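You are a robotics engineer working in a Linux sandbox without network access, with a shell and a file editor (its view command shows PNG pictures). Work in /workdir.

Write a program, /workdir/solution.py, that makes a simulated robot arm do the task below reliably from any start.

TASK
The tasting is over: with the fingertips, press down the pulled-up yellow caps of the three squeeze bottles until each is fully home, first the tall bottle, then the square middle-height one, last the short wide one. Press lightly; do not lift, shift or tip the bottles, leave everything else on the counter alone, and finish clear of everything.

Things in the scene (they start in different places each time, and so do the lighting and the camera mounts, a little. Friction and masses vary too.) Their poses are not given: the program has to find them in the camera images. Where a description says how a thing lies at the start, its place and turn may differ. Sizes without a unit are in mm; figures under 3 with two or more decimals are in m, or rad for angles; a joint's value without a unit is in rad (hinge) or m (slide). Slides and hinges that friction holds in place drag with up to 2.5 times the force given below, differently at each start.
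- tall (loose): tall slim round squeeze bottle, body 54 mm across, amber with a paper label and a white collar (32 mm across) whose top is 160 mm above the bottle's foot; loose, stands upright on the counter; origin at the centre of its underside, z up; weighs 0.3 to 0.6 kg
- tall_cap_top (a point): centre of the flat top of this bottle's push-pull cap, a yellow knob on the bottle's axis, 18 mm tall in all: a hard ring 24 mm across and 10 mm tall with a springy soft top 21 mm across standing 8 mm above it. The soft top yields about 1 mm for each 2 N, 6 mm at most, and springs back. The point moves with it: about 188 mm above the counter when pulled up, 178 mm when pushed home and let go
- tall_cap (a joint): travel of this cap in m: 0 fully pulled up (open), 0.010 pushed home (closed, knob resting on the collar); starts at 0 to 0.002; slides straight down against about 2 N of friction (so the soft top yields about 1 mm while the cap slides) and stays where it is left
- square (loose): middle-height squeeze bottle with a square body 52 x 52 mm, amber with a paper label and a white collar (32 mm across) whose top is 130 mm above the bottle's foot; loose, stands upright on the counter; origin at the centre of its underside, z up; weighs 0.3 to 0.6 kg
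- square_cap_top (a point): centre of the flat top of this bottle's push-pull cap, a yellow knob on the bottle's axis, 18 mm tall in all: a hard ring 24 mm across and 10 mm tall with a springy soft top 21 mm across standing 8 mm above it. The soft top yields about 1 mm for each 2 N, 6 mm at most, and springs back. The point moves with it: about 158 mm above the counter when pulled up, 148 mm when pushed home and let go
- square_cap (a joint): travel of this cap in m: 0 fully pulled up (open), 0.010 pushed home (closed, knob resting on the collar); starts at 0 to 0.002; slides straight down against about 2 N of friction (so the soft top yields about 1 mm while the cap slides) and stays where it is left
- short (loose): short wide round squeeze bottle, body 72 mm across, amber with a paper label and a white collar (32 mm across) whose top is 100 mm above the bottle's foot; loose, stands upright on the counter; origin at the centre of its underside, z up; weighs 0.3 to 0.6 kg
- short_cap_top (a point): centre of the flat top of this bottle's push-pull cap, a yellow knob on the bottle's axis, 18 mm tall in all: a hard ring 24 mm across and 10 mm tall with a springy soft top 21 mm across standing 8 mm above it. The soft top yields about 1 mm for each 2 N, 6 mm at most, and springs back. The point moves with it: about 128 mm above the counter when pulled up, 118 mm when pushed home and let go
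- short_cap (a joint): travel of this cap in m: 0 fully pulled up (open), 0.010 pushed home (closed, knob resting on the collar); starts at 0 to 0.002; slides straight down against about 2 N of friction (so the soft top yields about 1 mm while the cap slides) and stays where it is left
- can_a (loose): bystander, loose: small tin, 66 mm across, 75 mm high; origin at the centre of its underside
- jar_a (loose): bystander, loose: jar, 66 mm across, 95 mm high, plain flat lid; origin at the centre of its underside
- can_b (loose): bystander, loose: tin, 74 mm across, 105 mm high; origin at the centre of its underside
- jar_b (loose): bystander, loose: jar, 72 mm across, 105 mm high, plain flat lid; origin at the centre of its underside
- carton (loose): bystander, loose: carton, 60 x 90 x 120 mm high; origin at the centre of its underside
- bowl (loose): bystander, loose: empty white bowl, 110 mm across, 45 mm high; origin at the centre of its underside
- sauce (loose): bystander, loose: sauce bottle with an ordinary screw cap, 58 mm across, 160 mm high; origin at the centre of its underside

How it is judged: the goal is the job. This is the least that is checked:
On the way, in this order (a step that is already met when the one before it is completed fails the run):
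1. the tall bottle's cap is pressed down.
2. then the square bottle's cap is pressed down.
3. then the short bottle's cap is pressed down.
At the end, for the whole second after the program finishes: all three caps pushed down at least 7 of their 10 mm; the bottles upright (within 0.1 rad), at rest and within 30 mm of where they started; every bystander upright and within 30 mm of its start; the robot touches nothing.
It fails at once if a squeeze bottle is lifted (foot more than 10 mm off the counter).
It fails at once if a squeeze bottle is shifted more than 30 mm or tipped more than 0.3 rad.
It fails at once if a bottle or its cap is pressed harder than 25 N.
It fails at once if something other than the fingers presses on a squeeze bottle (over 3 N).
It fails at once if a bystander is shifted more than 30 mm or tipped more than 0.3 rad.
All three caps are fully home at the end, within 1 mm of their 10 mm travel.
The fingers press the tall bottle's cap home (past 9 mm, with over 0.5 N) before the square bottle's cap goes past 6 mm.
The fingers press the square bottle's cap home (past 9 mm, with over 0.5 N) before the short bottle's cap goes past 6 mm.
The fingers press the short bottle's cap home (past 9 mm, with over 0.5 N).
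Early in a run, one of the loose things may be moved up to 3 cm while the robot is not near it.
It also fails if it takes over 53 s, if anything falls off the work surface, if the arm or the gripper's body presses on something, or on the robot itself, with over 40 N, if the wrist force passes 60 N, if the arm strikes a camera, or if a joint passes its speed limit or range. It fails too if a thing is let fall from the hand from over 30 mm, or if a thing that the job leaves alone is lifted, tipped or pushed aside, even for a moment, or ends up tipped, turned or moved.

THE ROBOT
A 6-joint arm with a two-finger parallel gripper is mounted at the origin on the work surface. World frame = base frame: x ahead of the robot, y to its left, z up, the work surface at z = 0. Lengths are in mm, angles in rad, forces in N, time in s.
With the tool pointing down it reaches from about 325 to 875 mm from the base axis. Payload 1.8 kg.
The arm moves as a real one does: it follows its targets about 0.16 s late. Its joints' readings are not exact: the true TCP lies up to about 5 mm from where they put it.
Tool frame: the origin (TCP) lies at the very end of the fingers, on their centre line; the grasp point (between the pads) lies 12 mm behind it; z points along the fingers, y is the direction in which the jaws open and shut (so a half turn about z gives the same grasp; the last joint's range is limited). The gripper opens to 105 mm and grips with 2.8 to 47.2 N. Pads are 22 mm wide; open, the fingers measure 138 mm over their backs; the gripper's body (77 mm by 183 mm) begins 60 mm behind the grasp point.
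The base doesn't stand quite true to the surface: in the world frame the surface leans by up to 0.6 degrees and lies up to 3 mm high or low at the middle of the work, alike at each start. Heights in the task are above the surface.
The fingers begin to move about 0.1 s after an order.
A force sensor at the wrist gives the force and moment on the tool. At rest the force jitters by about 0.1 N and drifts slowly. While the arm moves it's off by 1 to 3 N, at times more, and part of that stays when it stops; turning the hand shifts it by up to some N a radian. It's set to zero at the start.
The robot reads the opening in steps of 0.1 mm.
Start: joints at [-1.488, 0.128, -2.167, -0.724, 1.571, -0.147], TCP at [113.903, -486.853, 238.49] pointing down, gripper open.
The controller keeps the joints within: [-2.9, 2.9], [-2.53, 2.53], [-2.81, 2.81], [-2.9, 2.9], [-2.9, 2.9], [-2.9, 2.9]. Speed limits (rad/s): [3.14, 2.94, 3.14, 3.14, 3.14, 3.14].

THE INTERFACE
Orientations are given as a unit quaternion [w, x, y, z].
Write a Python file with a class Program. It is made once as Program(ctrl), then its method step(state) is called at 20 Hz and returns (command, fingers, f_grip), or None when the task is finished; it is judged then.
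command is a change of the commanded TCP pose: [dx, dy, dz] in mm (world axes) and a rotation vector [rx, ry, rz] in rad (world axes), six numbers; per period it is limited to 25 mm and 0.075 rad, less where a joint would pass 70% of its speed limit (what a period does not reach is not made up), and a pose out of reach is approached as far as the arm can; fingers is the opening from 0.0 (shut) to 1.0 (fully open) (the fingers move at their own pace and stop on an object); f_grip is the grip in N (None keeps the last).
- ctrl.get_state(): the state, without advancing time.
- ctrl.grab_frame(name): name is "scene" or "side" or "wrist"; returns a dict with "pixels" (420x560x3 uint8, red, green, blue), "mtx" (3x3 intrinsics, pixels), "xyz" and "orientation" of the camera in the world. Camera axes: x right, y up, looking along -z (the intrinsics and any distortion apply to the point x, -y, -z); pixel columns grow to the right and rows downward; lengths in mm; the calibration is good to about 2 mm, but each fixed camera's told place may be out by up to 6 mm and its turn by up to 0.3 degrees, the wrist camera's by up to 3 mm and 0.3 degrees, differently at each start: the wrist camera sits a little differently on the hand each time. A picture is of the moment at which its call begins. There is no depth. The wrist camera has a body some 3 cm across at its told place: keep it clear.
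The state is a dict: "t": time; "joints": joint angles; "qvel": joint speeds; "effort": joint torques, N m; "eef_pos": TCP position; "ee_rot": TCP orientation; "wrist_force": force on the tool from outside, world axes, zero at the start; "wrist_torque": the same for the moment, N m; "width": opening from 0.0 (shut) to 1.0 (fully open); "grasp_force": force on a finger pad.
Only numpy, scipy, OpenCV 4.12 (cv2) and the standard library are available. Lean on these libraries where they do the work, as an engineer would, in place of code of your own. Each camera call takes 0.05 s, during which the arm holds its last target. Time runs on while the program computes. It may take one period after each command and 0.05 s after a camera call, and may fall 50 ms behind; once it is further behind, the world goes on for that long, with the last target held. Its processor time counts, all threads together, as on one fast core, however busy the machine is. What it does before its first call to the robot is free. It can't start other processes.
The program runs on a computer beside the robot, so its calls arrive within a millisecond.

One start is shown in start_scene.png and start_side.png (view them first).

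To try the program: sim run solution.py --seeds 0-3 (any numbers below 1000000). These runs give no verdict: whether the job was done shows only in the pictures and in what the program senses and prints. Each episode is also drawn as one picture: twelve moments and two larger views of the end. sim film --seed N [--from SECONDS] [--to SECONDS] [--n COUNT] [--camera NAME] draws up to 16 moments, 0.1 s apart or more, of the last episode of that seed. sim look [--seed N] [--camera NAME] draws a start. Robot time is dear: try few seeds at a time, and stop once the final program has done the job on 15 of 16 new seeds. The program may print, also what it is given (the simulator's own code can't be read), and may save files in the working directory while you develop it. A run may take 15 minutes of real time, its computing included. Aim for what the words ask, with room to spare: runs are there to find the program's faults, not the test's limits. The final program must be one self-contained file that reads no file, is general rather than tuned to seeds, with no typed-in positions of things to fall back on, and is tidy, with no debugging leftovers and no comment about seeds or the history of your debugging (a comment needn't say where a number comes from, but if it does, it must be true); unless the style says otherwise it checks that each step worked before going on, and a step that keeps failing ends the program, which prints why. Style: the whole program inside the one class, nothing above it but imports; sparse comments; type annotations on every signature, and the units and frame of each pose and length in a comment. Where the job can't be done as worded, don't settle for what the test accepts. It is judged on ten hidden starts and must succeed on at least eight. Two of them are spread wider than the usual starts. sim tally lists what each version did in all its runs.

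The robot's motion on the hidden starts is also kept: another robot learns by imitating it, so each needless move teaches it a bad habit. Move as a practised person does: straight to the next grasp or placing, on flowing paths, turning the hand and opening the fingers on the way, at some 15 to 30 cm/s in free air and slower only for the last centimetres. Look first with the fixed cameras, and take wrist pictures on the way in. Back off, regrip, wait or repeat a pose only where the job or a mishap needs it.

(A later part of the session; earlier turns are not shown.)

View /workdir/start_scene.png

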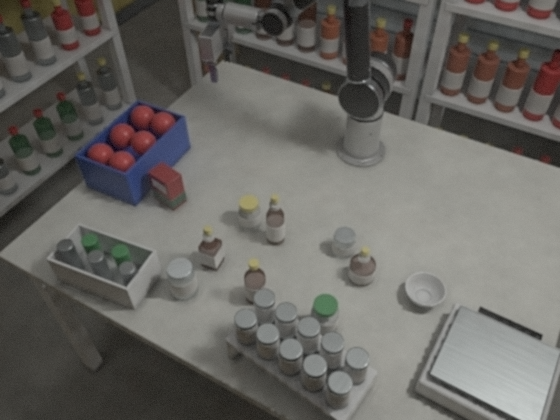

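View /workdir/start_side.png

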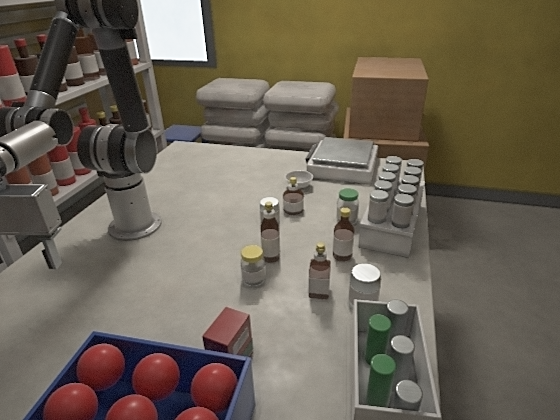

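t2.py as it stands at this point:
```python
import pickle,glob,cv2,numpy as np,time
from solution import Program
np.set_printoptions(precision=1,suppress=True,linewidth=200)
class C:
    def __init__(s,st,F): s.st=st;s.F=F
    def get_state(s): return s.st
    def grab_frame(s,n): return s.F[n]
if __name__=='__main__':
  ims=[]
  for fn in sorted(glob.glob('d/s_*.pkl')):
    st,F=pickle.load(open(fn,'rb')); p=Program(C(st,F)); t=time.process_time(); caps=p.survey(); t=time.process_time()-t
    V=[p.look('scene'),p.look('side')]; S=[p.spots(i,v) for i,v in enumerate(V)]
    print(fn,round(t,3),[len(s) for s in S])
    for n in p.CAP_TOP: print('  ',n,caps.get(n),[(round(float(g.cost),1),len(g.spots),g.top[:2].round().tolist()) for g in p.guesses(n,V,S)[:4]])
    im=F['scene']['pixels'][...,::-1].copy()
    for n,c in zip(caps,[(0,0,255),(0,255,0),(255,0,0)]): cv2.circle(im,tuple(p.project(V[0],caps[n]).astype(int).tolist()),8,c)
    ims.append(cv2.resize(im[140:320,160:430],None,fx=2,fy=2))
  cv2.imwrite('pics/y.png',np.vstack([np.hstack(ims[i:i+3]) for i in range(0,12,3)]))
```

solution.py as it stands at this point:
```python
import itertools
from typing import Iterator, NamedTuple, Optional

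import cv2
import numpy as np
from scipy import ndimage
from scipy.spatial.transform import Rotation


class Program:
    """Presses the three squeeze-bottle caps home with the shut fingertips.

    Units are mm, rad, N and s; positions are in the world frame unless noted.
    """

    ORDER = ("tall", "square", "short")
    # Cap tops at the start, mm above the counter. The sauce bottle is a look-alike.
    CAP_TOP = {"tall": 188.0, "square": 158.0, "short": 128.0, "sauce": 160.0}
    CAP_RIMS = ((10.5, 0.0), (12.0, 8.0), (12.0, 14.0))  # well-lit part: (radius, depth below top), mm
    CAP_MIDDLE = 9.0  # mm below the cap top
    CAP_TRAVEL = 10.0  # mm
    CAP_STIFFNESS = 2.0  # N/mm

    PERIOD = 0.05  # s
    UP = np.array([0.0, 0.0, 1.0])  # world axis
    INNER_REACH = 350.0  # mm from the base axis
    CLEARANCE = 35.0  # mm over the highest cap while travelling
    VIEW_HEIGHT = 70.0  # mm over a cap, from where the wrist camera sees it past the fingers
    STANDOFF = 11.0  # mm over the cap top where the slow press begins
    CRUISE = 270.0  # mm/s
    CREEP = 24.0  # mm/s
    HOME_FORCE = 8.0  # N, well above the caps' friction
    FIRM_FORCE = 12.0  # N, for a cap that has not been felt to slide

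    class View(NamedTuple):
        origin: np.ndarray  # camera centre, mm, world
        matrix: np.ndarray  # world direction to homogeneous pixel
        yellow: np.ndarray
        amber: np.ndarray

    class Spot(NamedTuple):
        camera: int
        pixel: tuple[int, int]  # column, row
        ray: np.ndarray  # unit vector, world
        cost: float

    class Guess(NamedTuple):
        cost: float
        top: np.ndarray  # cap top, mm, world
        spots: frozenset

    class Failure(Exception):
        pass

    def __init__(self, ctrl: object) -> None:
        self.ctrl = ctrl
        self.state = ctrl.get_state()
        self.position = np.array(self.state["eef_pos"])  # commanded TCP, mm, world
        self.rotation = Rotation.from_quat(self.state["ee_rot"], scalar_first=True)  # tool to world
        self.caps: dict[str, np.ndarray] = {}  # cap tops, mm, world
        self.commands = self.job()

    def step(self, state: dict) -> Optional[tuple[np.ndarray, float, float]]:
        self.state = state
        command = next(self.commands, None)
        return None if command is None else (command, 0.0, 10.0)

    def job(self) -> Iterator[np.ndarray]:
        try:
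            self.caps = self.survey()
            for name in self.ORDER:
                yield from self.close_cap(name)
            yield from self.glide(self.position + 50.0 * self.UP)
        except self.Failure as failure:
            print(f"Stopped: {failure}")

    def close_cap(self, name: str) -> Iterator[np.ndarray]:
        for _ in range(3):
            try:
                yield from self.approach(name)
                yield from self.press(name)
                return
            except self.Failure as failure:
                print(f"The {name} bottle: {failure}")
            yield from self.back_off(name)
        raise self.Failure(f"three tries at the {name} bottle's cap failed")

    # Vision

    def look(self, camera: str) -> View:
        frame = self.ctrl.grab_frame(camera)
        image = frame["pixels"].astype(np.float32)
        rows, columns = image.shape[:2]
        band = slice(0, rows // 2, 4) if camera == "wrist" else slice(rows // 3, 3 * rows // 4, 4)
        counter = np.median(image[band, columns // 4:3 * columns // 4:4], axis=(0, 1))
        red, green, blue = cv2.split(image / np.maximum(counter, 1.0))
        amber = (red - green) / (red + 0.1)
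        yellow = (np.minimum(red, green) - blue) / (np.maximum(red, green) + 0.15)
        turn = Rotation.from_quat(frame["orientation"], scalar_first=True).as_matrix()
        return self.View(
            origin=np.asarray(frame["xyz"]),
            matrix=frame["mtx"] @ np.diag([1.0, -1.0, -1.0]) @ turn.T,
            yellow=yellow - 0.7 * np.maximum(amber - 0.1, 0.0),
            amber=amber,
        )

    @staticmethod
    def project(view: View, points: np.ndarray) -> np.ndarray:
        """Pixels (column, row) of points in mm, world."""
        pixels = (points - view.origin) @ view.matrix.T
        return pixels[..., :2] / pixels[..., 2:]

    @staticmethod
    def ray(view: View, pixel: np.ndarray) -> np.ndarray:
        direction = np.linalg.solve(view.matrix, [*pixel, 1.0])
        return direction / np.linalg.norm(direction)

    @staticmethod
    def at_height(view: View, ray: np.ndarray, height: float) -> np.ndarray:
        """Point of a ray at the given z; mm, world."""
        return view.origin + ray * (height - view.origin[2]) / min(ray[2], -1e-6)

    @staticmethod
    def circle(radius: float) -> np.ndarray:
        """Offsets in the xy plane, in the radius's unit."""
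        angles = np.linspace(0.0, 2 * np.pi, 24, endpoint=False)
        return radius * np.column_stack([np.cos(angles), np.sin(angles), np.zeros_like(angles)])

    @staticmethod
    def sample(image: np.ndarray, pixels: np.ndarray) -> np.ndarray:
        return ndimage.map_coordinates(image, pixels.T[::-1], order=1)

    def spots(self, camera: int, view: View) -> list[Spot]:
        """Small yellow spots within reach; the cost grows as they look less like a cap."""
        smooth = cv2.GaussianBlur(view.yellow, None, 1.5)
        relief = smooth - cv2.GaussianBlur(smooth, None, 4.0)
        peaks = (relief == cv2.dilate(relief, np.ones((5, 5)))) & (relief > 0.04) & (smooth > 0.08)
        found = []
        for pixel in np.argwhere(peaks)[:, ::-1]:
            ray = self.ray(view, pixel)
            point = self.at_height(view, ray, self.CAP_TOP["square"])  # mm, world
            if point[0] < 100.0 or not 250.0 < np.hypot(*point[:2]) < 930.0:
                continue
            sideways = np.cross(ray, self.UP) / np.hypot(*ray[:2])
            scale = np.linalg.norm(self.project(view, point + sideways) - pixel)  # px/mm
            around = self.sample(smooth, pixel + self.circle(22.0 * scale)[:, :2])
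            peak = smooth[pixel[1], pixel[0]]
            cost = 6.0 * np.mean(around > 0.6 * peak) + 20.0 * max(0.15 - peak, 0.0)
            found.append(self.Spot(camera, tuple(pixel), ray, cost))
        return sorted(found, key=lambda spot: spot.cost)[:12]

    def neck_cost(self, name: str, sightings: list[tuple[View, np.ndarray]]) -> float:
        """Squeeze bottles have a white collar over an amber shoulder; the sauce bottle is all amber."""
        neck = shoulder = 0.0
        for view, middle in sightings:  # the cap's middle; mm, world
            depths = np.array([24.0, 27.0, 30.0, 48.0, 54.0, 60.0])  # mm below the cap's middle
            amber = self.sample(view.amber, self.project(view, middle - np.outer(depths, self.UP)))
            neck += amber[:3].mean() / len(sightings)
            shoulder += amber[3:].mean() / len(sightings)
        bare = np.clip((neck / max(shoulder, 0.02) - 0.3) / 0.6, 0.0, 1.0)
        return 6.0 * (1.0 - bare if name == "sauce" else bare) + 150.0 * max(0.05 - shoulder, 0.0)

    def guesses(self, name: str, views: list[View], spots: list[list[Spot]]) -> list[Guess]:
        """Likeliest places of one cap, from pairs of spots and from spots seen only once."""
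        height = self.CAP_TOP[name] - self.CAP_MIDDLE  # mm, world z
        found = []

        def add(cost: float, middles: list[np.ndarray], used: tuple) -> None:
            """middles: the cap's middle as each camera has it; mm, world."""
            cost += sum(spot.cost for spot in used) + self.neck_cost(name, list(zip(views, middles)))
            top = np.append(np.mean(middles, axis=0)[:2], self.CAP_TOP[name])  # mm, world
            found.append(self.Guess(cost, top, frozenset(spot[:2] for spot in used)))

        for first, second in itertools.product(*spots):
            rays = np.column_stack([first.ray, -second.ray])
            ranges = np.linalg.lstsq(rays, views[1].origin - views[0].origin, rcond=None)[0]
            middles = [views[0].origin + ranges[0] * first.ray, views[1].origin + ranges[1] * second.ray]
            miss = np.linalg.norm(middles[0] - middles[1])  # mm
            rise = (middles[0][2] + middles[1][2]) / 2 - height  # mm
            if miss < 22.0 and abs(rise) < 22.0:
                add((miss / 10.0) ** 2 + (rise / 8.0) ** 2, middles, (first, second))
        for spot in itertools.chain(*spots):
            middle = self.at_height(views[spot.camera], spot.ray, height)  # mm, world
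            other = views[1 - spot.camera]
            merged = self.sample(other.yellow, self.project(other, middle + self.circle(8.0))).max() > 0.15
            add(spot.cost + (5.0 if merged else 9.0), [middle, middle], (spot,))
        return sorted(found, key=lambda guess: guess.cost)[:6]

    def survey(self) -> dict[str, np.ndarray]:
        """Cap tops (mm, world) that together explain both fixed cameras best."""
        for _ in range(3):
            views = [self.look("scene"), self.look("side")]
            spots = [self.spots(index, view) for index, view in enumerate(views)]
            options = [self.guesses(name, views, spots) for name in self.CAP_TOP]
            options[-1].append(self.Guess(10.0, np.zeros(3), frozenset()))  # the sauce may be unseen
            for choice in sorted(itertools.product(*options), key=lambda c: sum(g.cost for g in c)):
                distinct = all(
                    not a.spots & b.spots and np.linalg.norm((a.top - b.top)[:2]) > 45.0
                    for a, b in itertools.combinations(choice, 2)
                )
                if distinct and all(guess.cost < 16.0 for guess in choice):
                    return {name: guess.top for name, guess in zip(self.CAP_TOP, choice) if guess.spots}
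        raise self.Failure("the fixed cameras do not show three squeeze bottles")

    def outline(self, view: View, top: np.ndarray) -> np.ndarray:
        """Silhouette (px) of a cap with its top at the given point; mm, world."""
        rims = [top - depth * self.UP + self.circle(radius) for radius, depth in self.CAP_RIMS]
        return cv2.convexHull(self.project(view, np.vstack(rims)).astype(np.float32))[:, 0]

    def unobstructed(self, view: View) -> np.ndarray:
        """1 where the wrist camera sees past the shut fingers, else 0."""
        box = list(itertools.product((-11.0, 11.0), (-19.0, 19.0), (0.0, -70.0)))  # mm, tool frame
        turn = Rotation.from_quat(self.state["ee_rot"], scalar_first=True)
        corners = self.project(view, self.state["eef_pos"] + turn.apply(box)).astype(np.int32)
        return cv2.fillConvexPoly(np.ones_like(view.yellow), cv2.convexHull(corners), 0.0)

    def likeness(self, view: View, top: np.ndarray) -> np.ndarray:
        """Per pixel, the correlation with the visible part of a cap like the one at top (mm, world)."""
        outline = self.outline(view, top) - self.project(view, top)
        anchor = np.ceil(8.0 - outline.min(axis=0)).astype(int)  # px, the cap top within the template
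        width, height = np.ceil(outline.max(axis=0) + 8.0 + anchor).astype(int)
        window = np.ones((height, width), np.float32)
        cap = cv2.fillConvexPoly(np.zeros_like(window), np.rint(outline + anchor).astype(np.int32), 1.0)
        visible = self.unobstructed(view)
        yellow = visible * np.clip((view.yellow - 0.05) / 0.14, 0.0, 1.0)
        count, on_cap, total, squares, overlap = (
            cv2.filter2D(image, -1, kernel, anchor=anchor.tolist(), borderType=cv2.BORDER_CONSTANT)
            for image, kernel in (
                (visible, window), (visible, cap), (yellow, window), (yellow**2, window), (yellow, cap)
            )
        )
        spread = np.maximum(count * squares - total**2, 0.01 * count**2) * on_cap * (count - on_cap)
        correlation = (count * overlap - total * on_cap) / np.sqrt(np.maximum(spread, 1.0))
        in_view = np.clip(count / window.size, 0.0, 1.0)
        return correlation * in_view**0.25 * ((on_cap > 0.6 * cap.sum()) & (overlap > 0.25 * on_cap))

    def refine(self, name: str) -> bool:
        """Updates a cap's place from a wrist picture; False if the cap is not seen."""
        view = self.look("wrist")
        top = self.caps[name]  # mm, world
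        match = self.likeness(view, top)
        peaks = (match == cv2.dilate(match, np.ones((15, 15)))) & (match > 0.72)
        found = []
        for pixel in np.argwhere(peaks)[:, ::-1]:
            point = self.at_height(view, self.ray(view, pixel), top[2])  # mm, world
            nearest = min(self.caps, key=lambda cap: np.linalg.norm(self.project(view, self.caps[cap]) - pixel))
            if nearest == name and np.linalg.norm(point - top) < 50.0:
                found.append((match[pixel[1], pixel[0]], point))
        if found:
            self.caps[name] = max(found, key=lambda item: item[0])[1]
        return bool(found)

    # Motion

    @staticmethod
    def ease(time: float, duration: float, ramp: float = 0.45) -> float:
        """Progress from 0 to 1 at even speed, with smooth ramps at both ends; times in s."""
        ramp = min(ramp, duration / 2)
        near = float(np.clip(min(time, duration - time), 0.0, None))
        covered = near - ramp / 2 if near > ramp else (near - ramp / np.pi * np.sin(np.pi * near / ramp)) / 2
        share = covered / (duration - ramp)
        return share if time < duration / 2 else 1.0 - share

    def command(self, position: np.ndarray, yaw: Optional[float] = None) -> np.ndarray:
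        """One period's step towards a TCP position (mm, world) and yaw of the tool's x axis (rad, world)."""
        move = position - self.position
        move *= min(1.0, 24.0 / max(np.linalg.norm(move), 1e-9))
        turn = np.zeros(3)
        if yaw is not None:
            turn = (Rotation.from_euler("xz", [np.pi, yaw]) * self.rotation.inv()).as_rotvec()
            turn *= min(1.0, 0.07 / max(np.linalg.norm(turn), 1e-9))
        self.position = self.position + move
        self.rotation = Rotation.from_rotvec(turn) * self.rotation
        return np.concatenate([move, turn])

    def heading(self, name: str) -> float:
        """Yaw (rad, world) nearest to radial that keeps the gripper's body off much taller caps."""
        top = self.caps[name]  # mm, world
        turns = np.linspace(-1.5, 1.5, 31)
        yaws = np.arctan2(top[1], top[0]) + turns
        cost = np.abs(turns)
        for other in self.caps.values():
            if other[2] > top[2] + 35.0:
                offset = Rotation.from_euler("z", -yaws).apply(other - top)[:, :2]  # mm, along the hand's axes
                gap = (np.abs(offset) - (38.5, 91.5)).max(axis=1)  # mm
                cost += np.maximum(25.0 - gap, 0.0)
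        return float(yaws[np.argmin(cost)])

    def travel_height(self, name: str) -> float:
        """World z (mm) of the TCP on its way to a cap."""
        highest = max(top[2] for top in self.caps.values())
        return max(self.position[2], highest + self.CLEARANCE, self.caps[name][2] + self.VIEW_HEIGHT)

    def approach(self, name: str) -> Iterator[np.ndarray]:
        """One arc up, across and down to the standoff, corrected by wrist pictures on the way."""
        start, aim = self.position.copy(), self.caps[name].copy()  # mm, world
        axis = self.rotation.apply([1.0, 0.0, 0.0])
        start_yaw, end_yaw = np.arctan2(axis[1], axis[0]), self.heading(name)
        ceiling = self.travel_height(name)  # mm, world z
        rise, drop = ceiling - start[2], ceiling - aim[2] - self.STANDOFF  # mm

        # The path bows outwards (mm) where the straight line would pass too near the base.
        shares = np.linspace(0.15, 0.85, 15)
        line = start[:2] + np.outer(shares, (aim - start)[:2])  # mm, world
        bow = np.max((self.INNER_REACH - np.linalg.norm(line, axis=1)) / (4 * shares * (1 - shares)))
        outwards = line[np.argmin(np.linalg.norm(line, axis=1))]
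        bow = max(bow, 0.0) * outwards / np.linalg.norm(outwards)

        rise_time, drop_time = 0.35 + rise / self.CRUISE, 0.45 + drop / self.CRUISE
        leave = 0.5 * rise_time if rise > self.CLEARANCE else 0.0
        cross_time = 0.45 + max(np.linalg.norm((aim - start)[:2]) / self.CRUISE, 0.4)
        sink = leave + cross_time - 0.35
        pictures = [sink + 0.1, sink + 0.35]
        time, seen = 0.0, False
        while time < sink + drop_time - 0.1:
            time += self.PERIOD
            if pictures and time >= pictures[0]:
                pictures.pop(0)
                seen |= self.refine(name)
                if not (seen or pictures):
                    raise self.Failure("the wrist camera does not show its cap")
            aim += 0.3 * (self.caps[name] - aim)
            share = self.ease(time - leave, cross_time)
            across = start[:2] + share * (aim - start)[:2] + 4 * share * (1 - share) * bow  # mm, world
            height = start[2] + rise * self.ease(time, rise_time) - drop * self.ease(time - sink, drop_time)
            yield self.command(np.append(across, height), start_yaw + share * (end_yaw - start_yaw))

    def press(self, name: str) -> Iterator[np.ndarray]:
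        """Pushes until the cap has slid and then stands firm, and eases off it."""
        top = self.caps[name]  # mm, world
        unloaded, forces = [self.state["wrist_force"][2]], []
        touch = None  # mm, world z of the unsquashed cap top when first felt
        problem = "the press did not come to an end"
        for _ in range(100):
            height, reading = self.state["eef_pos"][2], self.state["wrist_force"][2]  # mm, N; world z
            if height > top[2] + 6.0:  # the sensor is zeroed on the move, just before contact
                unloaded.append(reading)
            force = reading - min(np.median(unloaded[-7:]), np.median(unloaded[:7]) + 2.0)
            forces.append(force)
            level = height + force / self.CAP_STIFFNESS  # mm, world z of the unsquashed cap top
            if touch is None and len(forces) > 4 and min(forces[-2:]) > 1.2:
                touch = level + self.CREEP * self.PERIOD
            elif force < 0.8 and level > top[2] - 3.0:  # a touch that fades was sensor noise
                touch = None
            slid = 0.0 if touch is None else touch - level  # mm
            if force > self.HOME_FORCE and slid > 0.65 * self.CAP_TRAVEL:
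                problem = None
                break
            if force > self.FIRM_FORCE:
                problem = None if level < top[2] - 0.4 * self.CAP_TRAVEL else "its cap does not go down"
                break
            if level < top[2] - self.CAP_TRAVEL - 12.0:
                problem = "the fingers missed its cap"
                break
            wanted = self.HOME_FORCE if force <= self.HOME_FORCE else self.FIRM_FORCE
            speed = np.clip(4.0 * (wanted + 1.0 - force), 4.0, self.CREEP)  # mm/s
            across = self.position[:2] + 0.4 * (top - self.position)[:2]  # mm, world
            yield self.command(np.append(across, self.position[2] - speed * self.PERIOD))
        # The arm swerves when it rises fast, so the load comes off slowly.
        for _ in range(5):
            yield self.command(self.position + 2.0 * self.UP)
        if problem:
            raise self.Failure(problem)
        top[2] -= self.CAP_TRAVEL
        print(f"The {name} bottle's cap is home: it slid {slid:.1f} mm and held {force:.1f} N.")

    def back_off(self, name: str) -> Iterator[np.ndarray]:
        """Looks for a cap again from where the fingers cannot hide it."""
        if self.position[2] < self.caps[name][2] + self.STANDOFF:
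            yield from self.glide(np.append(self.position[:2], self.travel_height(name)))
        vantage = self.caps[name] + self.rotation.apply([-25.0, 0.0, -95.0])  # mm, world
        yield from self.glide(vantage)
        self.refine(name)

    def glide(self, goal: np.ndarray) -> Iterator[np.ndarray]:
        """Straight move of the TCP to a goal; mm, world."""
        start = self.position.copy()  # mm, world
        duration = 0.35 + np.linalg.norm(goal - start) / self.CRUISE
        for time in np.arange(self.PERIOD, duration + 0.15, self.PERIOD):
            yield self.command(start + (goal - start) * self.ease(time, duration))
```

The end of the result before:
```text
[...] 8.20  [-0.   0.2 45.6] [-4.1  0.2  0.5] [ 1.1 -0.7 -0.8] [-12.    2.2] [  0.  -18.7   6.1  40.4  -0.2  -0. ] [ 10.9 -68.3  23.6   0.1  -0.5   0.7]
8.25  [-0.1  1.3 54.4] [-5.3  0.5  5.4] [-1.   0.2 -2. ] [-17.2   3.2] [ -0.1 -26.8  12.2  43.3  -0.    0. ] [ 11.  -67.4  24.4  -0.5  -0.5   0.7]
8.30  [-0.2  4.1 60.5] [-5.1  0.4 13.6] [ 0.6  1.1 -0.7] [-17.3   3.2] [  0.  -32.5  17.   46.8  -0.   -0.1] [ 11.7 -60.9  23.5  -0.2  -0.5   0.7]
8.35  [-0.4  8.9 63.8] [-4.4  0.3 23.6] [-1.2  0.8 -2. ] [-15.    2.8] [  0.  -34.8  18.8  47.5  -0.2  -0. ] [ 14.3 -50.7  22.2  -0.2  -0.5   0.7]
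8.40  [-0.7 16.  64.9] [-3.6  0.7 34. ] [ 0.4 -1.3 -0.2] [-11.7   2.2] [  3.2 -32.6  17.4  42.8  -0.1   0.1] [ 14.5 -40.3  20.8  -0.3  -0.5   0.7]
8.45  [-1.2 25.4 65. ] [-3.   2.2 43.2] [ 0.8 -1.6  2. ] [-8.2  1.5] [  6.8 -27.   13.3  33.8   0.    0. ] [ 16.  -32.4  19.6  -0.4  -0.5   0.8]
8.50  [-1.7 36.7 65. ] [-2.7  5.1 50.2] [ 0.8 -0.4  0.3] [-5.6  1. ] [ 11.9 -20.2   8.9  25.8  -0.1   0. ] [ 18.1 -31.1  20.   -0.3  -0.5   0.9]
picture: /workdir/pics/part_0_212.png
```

```bash
cd /workdir; cat > k.py <<'E'
import pickle,glob,numpy as np
from scipy.spatial.transform import Rotation as R
from scipy.optimize import least_squares
np.set_printoptions(precision=1,suppress=True,linewidth=200)
D={f:pickle.load(open(f,'rb')) for f in glob.glob('d/r_*')}
S=[s for d in D.values() for s,_,_ in d[0]]
q=np.array([s['joints'] for s in S]);P=R.from_euler('z',-q[:,0]).apply([s['eef_pos'] for s in S])
Z=(R.from_euler('z',-q[:,0])*R.from_quat([s['ee_rot'] for s in S],scalar_first=True)).apply([0,0,1])
print('pitch',np.linalg.lstsq(np.c_[q[:,1:4],np.ones(len(q))],Z[:,0],rcond=None)[0].tolist(),'y',P[:,1].mean(),P[:,1].std())
def B(q): a=np.cumsum(q[...,1:4],-1); return np.concatenate([np.exp(1j*a),np.ones_like(a[...,:1])],-1)
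for sg in([1,1,1],[-1,1,1],[1,-1,1],[-1,-1,1]):
    m=np.array([1,*sg,1,1]);w=P[:,0]+1j*P[:,2];c=np.linalg.lstsq(B(q*m),w,rcond=None)[0];e=np.abs(B(q*m)@c-w).max();print(sg,c,e)
    if e<1: M,Cc=m,c
def fk(q): w=B(q*M)@Cc; return np.array([w.real,w.imag,(q*M)[1:4].sum()])
p0=np.mean((q*M)[:,1:4].sum(1)-Z[:,0]);y0=P[:,1].mean()
def jac(q): return np.array([(fk(q+1e-6*np.eye(6)[j])-fk(q))*1e6 for j in(1,2,3)]).T
if __name__=='__main__':
 for f,(log,fr,c) in D.items():
  off=np.array([113.903,-486.853,238.49])-log[0][0]['eef_pos']
  Q=np.array([s['joints'][1:4] for s,_,_ in log]);V=np.array([s['qvel'][1:4] for s,_,_ in log]);T=np.array([s['effort'][1:4] for s,_,_ in log])
  QC=np.array([s['joints'][1:4]+np.linalg.solve(jac(s['joints']),np.array([np.sqrt(((p+off)[:2]**2).sum()-y0**2),(p+off)[2],p0])-fk(s['joints'])) for s,p,_ in log])
  for n in('tall','square','short'):
    i=[i for i,l in enumerate(log) if l[2]==n][-1]
    e=(QC[i-5]-Q[i-1])*1e3; br=[]
    for j in range(3):
        k=i-1+np.argmax(np.abs(Q[i-1:i+14,j]-Q[i-1,j])>.0008); br.append((QC[k-3,j]-Q[k,j])*1e3)
    print(f[4:-4],n[:2],'r%.0f'%np.hypot(*c[n][:2]),'stop',e,'break',np.array(br),'dq/dz',np.linalg.solve(jac(log[i][0]['joints']),[0,1e3,0]))
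    if '1383147' in f and n=='square':
        for k in range(i-12,i+14): print('      ',(QC[k]-Q[i-1])*1e3,(Q[k]-Q[i-1])*1e3,T[k])
E
python3 k.py
```

```text
pitch [-0.9999674495291638, 0.999967596480512, -0.9999677996687116, 1.5707452529840007] y 73.10168727780339 0.023893638474041044
[1, 1, 1] [-621.6-615.4j -659.9 -69.4j  173.7+432.7j  806.3+762.1j] 73.61150398899112
[-1, 1, 1] [  1.9+392.8j -29.2+359.7j  23.8  -0.3j 178.5 +69.1j] 5.896352968456722
[1, -1, 1] [-205.4-321.4j  257.7 -75.1j -360. -269.1j  499.4+683.5j] 93.20234348952043
[-1, -1, 1] [312.9+263.5j 251.7+177.7j -45.2-132.j  301.8 -46.1j] 60.462507309562284
Traceback (most recent call last):
  File "/workdir/k.py", line 15, in <module>
    p0=np.mean((q*M)[:,1:4].sum(1)-Z[:,0]);y0=P[:,1].mean()
                  ^
NameError: name 'M' is not defined. Did you mean: 'm'?
```

```bash
cd /workdir; sed -i 's/^for sg in.*/for sg in([-1,1,-1],):/' k.py; python3 k.py
```

```text
pitch [-0.9999674495291638, 0.999967596480512, -0.9999677996687116, 1.5707452529840007] y 73.10168727780339 0.023893638474041044
[-1, 1, -1] [ -0. +393.7j   0. +321.2j 216.2+203.8j  -0. +277.j ] 5.4470034436486186e-05
1378952 ta r556 stop [2.  0.1 3. ] break [-14.2  14.5  22.1] dq/dz [-2.3  1.   3.3]
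1378952 sq r618 stop [ 2.6 -0.3  3.8] break [-13.1  14.4  23.7] dq/dz [-2.1  0.7  2.8]
1378952 sh r500 stop [2.5 0.3 2.5] break [-15.3  14.3  23.7] dq/dz [-3.2  0.5  3.8]
1381381 ta r465 stop [ 2.2 -0.3  2.5] break [-14.7  13.1  25.1] dq/dz [-3.1  1.3  4.3]
1381381 sq r690 stop [2.2 0.1 4.3] break [-13.6  14.2  22.1] dq/dz [-1.8  0.6  2.4]
1381381 sh r506 stop [2.3 0.3 3.6] break [-14.9  13.3  24.2] dq/dz [-3.1  0.6  3.7]
1364536 ta r635 stop [ 2.4 -0.6  4.6] break [-13.7  12.9  23.6] dq/dz [-1.9  0.9  2.8]
1364536 sq r586 stop [2.4 0.1 2.8] break [-14.1  15.2  23.6] dq/dz [-2.3  0.7  3. ]
1364536 sh r539 stop [2.7 0.1 2.5] break [-16.3  14.3  24.7] dq/dz [-2.8  0.5  3.3]
1369176 ta r468 stop [ 2.2 -0.5  2.7] break [-14.6  12.9  25.2] dq/dz [-3.1  1.2  4.3]
1369176 sq r650 stop [2.1 0.4 3.3] break [-14.4  15.3  22.3] dq/dz [-1.9  0.7  2.6]
1369176 sh r626 stop [2.6 0.4 2.5] break [-13.8  13.9  22. ] dq/dz [-2.2  0.4  2.6]
1362906 ta r550 stop [0.1 1.4 5.1] break [ 2.5 -0.1  2.3] dq/dz [-2.3  1.   3.4]
1362906 sq r588 stop [0.1 1.2 5. ] break [2.9 0.2 1.9] dq/dz [-2.3  0.7  3. ]
1362906 sh r671 stop [0.2 1.4 4.9] break [2.1 0.8 2.7] dq/dz [-2.   0.4  2.4]
1383147 ta r634 stop [ 2.6 -0.3  2.9] break [-14.   13.5  22.6] dq/dz [-1.9  0.9  2.8]
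1383147 sq r648 stop [ 2.6 -0.2  3.6] break [-14.2  14.5  22.9] dq/dz [-2.   0.7  2.6]
       [-11.    4.5  21.9] [-20.7   6.7  30.1] [-9.7  2.7 -5.8]
       [-8.7  3.6 18.8] [-18.5   5.7  26.9] [-9.8  2.6 -5.7]
       [-6.4  2.8 15.6] [-16.1   4.8  23.8] [-10.    2.5  -5.6]
       [-4.1  2.  12.5] [-13.7   3.9  20.6] [-10.1   2.4  -5.6]
       [-1.8  1.2  9.4] [-11.3   3.1  17.4] [-10.2   2.2  -5.5]
       [0.5 0.4 6.4] [-8.9  2.2 14.2] [-10.3   2.1  -5.5]
       [ 1.9 -0.   4.5] [-6.6  1.5 10.9] [-9.7  1.7 -5.2]
       [ 2.6 -0.2  3.6] [-4.5  0.8  7.5] [-8.9  1.4 -5. ]
       [-1.3  1.1  8.9] [-2.6  0.3  4.1] [-8.8  1.  -4.7]
       [-5.2  2.5 14.1] [-0.9  0.   1.2] [-9.9  0.6 -4.4]
       [-9.1  3.8 19.3] [ 0. -0.  0.] [-13.4   0.9  -4.2]
       [-13.    5.1  24.5] [0. 0. 0.] [-21.2   2.1  -3. ]
       [-16.9   6.4  29.7] [-0. -0.  0.] [-32.1   3.7  -1.2]
       [-17.4   6.6  30.4] [ 0. -0.  0.] [-43.4   5.5   0.9]
       [-20.8   7.7  34.9] [-0.7  0.1  1.7] [-45.8   7.3   1.4]
       [-28.9  10.6  46. ] [-2.7  0.1  5. ] [-42.2   8.7   1.5]
       [-42.5  15.5  64.5] [-5.1  0.   9. ] [-42.9  10.4   1.3]
       [-60.7  22.2  89.3] [-8.1 -0.1 14.5] [-49.2  13.7   1.2]
       [-81.1  30.1 117.6] [-12.5  -0.2  23.7] [-57.7  19.4   1. ]
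       [-100.5   38.6  145.5] [-19.8   1.1  39.5] [-68.3  23.6   0.1]
       [-116.    46.8  169.2] [-31.3   5.6  60.8] [-67.4  24.4  -0.5]
       [-125.9   53.7  186. ] [-46.2  13.1  83.2] [-60.9  23.5  -0.2]
       [-130.7   57.9  195. ] [-63.1  22.2 107. ] [-50.7  22.2  -0.2]
       [-132.2   59.   197.6] [-80.1  31.4 129.8] [-40.3  20.8  -0.3]
       [-132.7   58.   197.1] [-95.2  39.1 149.1] [-32.4  19.6  -0.4]
       [-133.7   56.1  196.2] [-107.    44.6  163.7] [-31.1  20.   -0.3]
1383147 sh r716 stop [2.8 0.3 3.2] break [-13.5  14.8  22.8] dq/dz [-1.8  0.4  2.2]
1382152 ta r430 stop [ 2.  -0.7  3.5] break [-16.2  12.5  27.3] dq/dz [-3.5  1.4  4.9]
1382152 sq r592 stop [2.7 0.1 2.2] break [-13.9  15.1  23.3] dq/dz [-2.3  0.7  3. ]
1382152 sh r518 stop [2.4 0.  3.4] break [-14.6  14.3  23.6] dq/dz [-3.   0.5  3.5]
1365531 ta r509 stop [ 2.7 -0.9  2.6] break [-15.2  14.3  23.9] dq/dz [-2.6  1.1  3.8]
1365531 sq r534 stop [ 2.8 -0.6  3.2] break [-15.5  15.1  26. ] dq/dz [-2.7  0.8  3.5]
1365531 sh r653 stop [2.7 0.3 3.4] break [-12.9  14.6  21.9] dq/dz [-2.1  0.4  2.5]
1361808 ta r462 stop [ 2.9 -1.   1.8] break [-14.4  12.7  25.4] dq/dz [-3.1  1.3  4.4]
1361808 sq r458 stop [ 3.3 -0.3  0.6] break [-15.9  13.7  25.1] dq/dz [-3.5  1.   4.5]
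1361808 sh r511 stop [2.  0.2 3.6] break [-15.1  14.4  23.9] dq/dz [-3.1  0.5  3.6]
```

```bash
cd /workdir; cp solution.py dev/v8.py; python3 - <<'E'
s=open('solution.py').read()
def rep(a,b):
    global s
    assert s.count(a)==1,a
    s=s.replace(a,b)
rep("import Rotation\n","import Rotation, Slerp\n")
rep("HOME_FORCE = 8.0","HOME_FORCE = 8.5")
rep('''felt to slide
''','''felt to slide
    LINKS = (277.0, 394.0, 321.0)  # mm: base to shoulder, upper arm, forearm
    SLACK = (0.015, 0.014, -0.016)  # rad, tipping the hand outwards: friction dead band of joints 2 to 4
''')
rep("yaw: Optional[float] = None","rotation: Optional[Rotation] = None")
rep("and yaw of the tool's x axis (rad, world).","and rotation (tool to world).")
rep("if yaw is not None:","if rotation is not None:")
rep('(Rotation.from_euler("xz", [np.pi, yaw]) * self','(rotation * self')
rep("def heading(self, name: str) -> float:","def heading(self, name: str) -> Rotation:")
rep('"""Yaw (rad, world) nearest to radial that keeps','"""Downward rotation (tool to world), near radial, that keeps')
rep("return float(yaws[np.argmin(cost)])",'return Rotation.from_euler("xz", [np.pi, yaws[np.argmin(cost)]])')
rep('''        axis = self.rotation.apply([1.0, 0.0, 0.0])
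        start_yaw, end_yaw = np.arctan2(axis[1], axis[0]), self.heading(name)
''','''        turning = Slerp([0.0, 1.0], Rotation.concatenate([self.rotation, self.heading(name)]))
''')
rep("start_yaw + share * (end_yaw - start_yaw))","turning(np.clip(share, 0.0, 1.0)))")
rep('''        # The arm swerves when it rises fast, so the load comes off slowly.
        for _ in range(5):
            yield self.command(self.position + 2.0 * self.UP)
''','''        yield from self.release()
''')
rep('''    def back_off(''','''    def release(self) -> Iterator[np.ndarray]:
        """Leaves a cap straight up: unless the joints reverse together, the fingers drag the bottle."""
        base, shoulder, elbow = self.state["joints"][:3]
        outwards = np.array([np.cos(base), np.sin(base), 0.0])
        axis = np.cross(outwards, self.UP)
        leans = np.array([[0.0], [shoulder], [shoulder - elbow]])  # rad from upright
        links = np.array(self.LINKS)[:, None] * (np.sin(leans) * outwards + np.cos(leans) * self.UP)  # mm, world
        shift = np.array(self.SLACK) @ np.cross(axis, self.position - np.cumsum(links, axis=0))  # mm, world
        for share in (0.5, 0.5, 0.0, 0.0, 0.0):
            tilt = Rotation.from_rotvec(share * sum(self.SLACK) * axis)
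            yield self.command(self.position + share * shift + 1.4 * self.UP, tilt * self.rotation)

    def back_off(''')
open('solution.py','w').write(s)
E
cat > t6.py <<'E'
import pickle,glob,cv2,numpy as np,os,sys
from solution import Program
from t2 import C
for fn in sorted(glob.glob('d/r_*'),key=os.path.getmtime)[-int(sys.argv[1]):]:
    log,fr,caps=pickle.load(open(fn,'rb')); print(fn)
    for n in Program.ORDER:
        r=[]
        for a,b in((fr[0],fr[-3]),(fr[1],fr[-2])):
            p=Program(C(a[1],{a[0]:a[2]}));v=p.look(a[0]);P=np.append(caps[n][:2],caps[n][2]*.45);u=tuple(p.project(v,P))
            A,B=(cv2.resize(cv2.getRectSubPix(x[2]['pixels'],(k,k),u),None,fx=4,fy=4,interpolation=cv2.INTER_CUBIC) for x,k in((a,26),(b,54)))
            _,s,_,l=cv2.minMaxLoc(cv2.matchTemplate(B,A,cv2.TM_CCOEFF_NORMED))
            r.append('%.1f(%.2f)'%(np.hypot(l[0]-56,l[1]-56)/4*np.linalg.norm(P-v.origin)/a[2]['mtx'][0,0],s))
        i=[i for i,l in enumerate(log) if l[2]==n][-1]; u=caps[n]*[1,1,0]/np.hypot(*caps[n][:2])
        print('  ',n[:2],'/'.join(r),' '.join('%.1f,%.1f,%.0fN'%((s['eef_pos']-caps[n])@u,s['eef_pos'][2]-caps[n][2],s['wrist_force'][2]) for s,_,_ in log[i-4:i+8]))
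E
cat solution.py devtail.py > dev.py; sim run dev.py --seeds 2-3 | grep -v -e ' ref' -e drawn -e 'press '; python3 t6.py 2; python3 t4.py 2; sim tally | tail -1
```

```text
seed 2: ran (14.75 s)
  peaks (forces smoothed over 0.04 s; joint_speed as a share of its limit): {'wrist_N': 14.33, 'joint_speed': 0.25}
  printed:
    The tall bottle's cap is home: it slid 10.1 mm and held 10.1 N.
    The square bottle's cap is home: it slid 11.2 mm and held 10.0 N.
    The short bottle's cap is home: it slid 10.5 mm and held 9.4 N.
    key 1382152
seed 3: ran (15.35 s)
  peaks (forces smoothed over 0.04 s; joint_speed as a share of its limit): {'wrist_N': 15.04, 'joint_speed': 0.25}
  printed:
    The tall bottle's cap is home: it slid 10.1 mm and held 8.9 N.
    The square bottle's cap is home: it slid 11.1 mm and held 9.2 N.
    The short bottle's cap is home: it slid 10.8 mm and held 9.4 N.
    key 1381381
2 run
d/r_1381381.pkl
   ta 0.0(1.00)/0.0(1.00) 0.7,-3.2,8N 0.9,-3.9,10N 1.0,-4.3,10N 1.0,-4.2,10N 0.9,-3.7,9N 0.6,-2.7,7N 0.7,-1.1,5N 0.6,0.4,1N 0.5,1.7,-2N 0.9,3.7,-2N 1.4,6.8,-1N 1.9,11.4,-1N
   sq 0.0(0.99)/0.0(1.00) 1.2,-5.6,9N 1.4,-6.1,10N 1.5,-6.2,10N 1.4,-6.2,10N 1.3,-5.7,10N 0.9,-4.6,7N 0.9,-2.8,4N 0.7,-1.3,0N 0.7,0.3,-0N 1.1,2.8,-0N 1.7,6.6,-1N 2.2,12.2,-2N
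   sh 0.0(0.98)/0.9(0.93) 0.4,-1.4,10N 0.5,-2.3,11N 0.7,-2.5,15N 0.7,-2.5,14N 0.6,-1.9,10N 0.7,-0.7,8N 0.7,0.8,5N 0.7,2.2,4N 0.6,3.4,1N 0.7,4.9,-1N 1.1,7.6,-1N 1.6,12.4,-2N
d/r_1382152.pkl
   ta 0.7(0.99)/8.8(0.54) 0.9,-2.5,11N 1.1,-3.1,12N 1.3,-3.1,15N 1.3,-3.1,12N 0.9,-2.7,10N 0.8,-1.5,8N 0.8,0.2,5N 0.7,1.7,3N 0.5,2.7,0N 0.4,4.1,-1N 0.7,6.8,-1N 1.1,11.1,-1N
   sq 1.0(0.98)/0.7(0.98) 0.8,-4.3,10N 1.1,-4.9,11N 1.1,-5.1,11N 1.1,-5.1,11N 1.1,-4.5,10N 1.1,-3.1,8N 1.0,-1.4,4N 0.9,0.1,2N 0.7,1.2,-0N 0.8,3.1,-1N 1.3,6.4,-1N 1.8,11.7,-3N
   sh 1.8(0.98)/0.9(0.97) 1.2,-5.9,10N 1.4,-6.6,11N 1.5,-7.0,11N 1.5,-7.0,11N 1.5,-6.3,10N 1.6,-5.1,8N 1.6,-3.5,6N 1.5,-2.1,3N 1.5,-0.8,0N 1.7,0.8,0N 2.1,3.7,-1N 2.6,8.5,-0N
1381381 | touch 0.1 slid 9.0 F 10.6 | touch -1.2 slid 9.3 F 11.3 | touch 3.6 slid 8.5 F 15.3 [0.92, 0.93, 0.95, 0.94, 0.95, 0.97] 0.093
1382152 | touch 2.3 slid 8.3 F 14.3 | touch 0.9 slid 10.5 F 11.1 | touch -1.0 slid 10.2 F 10.9 [0.94, 0.92, 0.96, 0.94, 0.94, 0.96] 0.092
The program as it stands hasn't run.
```

```bash
cd /workdir; sed -i 's/HOME_FORCE = 8.5/HOME_FORCE = 8.0/; s/np.clip(4.0 \* (wanted + 1.0 - force), 4.0, self.CREEP)/np.clip(3.0 * (wanted + 1.0 - force), 5.0, self.CREEP)/' solution.py; grep -n "speed = \|HOME_FORCE =" solution.py
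sim run solution.py --seeds 300-307 > o1; sim run solution.py --seeds 308-315 > o2; cat o1 o2 | grep -v drawn | sed "s/peaks.*limit)://; s/bottle's cap is home: it slid//; s/ and held//; s/ *The//" | tr -d '\n' | sed 's/seed/\nseed/g'; echo; sim tally | tail -2
python3 - <<'E'
import re,cv2,numpy as np
fs=re.findall(r'/workdir/pics/\S+',open('o1').read()+open('o2').read())
im=[cv2.resize(cv2.imread(f)[815:1045,790:1070],None,fx=1.5,fy=1.5,interpolation=cv2.INTER_CUBIC) for f in fs]
cv2.imwrite('pics/end.png',np.vstack([np.hstack(im[i:i+4]) for i in range(0,16,4)]))
E
```

View /workdir/pics/end.png

```text
32:    HOME_FORCE = 8.0  # N, well above the caps' friction
357:            speed = np.clip(3.0 * (wanted + 1.0 - force), 5.0, self.CREEP)  # mm/s

seed 300: ran (14.7 s)   {'wrist_N': 9.67, 'joint_speed': 0.25}  printed: tall  10.0 mm 8.2 N. square  10.7 mm 8.4 N. short  10.3 mm 8.8 N.
seed 301: ran (13.25 s)   {'wrist_N': 9.55, 'joint_speed': 0.2}  printed: tall  10.2 mm 8.4 N. square  9.2 mm 8.3 N. short  11.1 mm 8.6 N.
seed 302: ran (14.65 s)   {'wrist_N': 9.75, 'joint_speed': 0.23}  printed: tall  10.8 mm 8.4 N. square  9.5 mm 8.1 N. short  9.1 mm 8.5 N.
seed 303: ran (14.1 s)   {'wrist_N': 9.97, 'joint_speed': 0.22}  printed: tall  8.5 mm 8.2 N. square  9.8 mm 8.8 N. short  9.3 mm 8.5 N.
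seed 304: ran (16.25 s)   {'wrist_N': 10.4, 'joint_speed': 0.23}  printed: tall  10.0 mm 8.9 N. square  10.3 mm 8.4 N. short  10.2 mm 8.8 N.
seed 305: ran (16.2 s)   {'wrist_N': 10.44, 'joint_speed': 0.21}  printed: tall  9.4 mm 8.3 N. square  9.1 mm 8.7 N. short  11.1 mm 8.4 N.
seed 306: ran (15.55 s)   {'wrist_N': 9.51, 'joint_speed': 0.25}  printed: tall  9.6 mm 8.1 N. square  9.7 mm 8.0 N. short  9.2 mm 8.6 N.
seed 307: ran (13.8 s)   {'wrist_N': 9.93, 'joint_speed': 0.18}  printed: tall  9.5 mm 8.8 N. square  10.0 mm 8.5 N. short  10.7 mm 8.1 N.8 run
seed 308: ran (15.65 s)   {'wrist_N': 9.96, 'joint_speed': 0.25}  printed: tall  10.4 mm 8.5 N. square  10.0 mm 8.4 N. short  9.7 mm 8.4 N.
seed 309: ran (16.2 s)   {'wrist_N': 9.28, 'joint_speed': 0.21}  printed: tall  11.4 mm 8.0 N. square  10.5 mm 8.6 N. short  10.7 mm 8.1 N.
seed 310: ran (16.85 s)   {'wrist_N': 9.84, 'joint_speed': 0.25}  printed: tall  10.6 mm 8.2 N. square  9.2 mm 8.8 N. short  9.5 mm 8.8 N.
seed 311: ran (15.85 s)   {'wrist_N': 9.72, 'joint_speed': 0.25}  printed: tall  9.8 mm 8.2 N. square  9.9 mm 8.1 N. short  10.6 mm 8.5 N.
seed 312: ran (15.2 s)   {'wrist_N': 10.45, 'joint_speed': 0.23}  printed: tall  10.0 mm 8.8 N. square  10.5 mm 8.2 N. short  8.6 mm 8.9 N.
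seed 313: ran (14.85 s)   {'wrist_N': 10.62, 'joint_speed': 0.25}  printed: tall  10.2 mm 8.7 N. square  11.2 mm 8.8 N. short  11.1 mm 8.2 N.
seed 314: ran (15.75 s)   {'wrist_N': 10.14, 'joint_speed': 0.19}  printed: tall  10.0 mm 8.2 N. square  8.7 mm 8.7 N. short  9.0 mm 8.6 N.
seed 315: ran (16.6 s)   {'wrist_N': 10.03, 'joint_speed': 0.24}  printed: tall  9.4 mm 8.2 N. square  9.0 mm 8.6 N. short  9.4 mm 8.4 N.8 run
version 9, dev.py: 2 runs, on seeds 2-3; peak wrist force 15 N, highest fall 0 mm, largest shift of a thing to be left alone 1 mm
version 10, solution.py as it stands: 16 runs, on seeds 300-315; peak wrist force 11 N, highest fall 0 mm, largest shift of a thing to be left alone 1 mm
```

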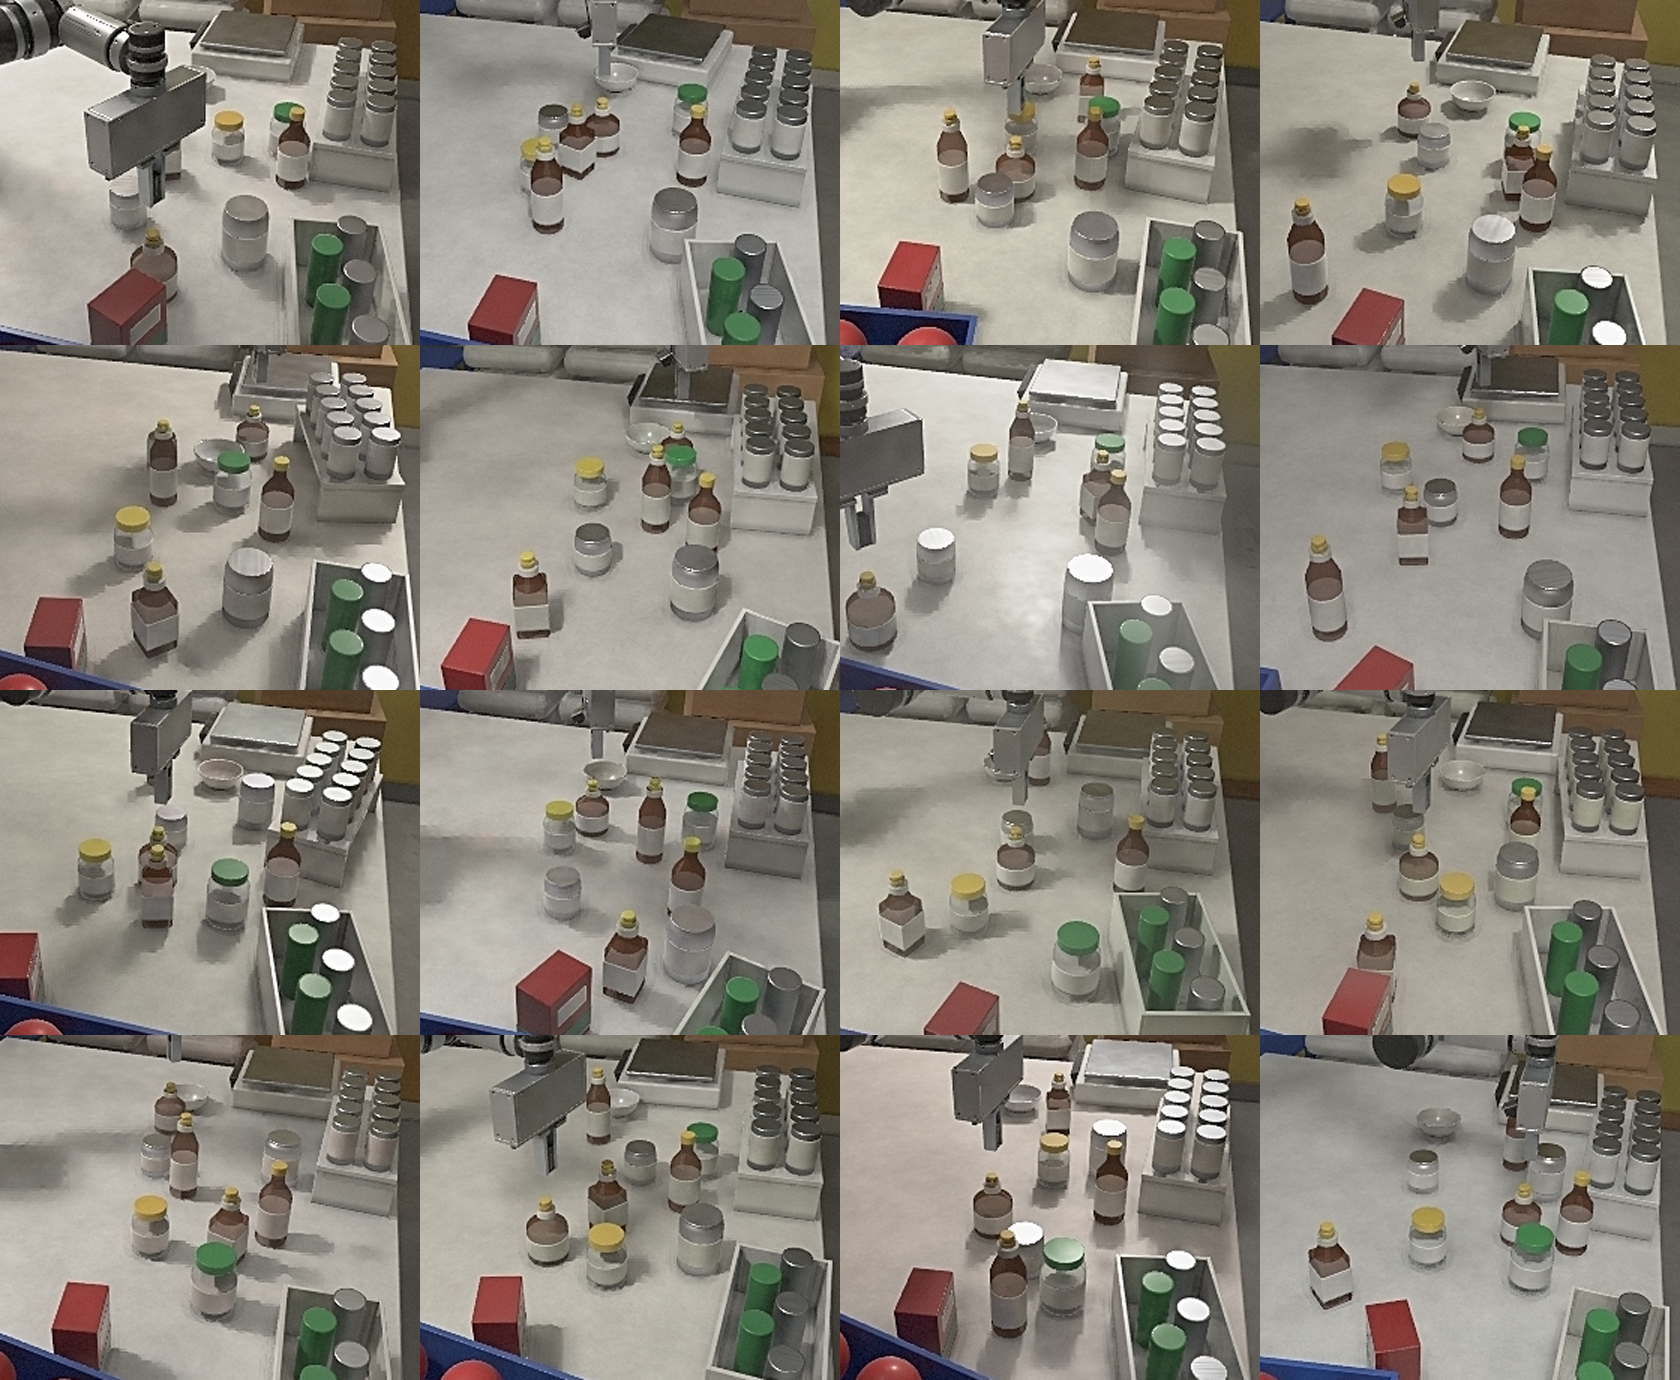

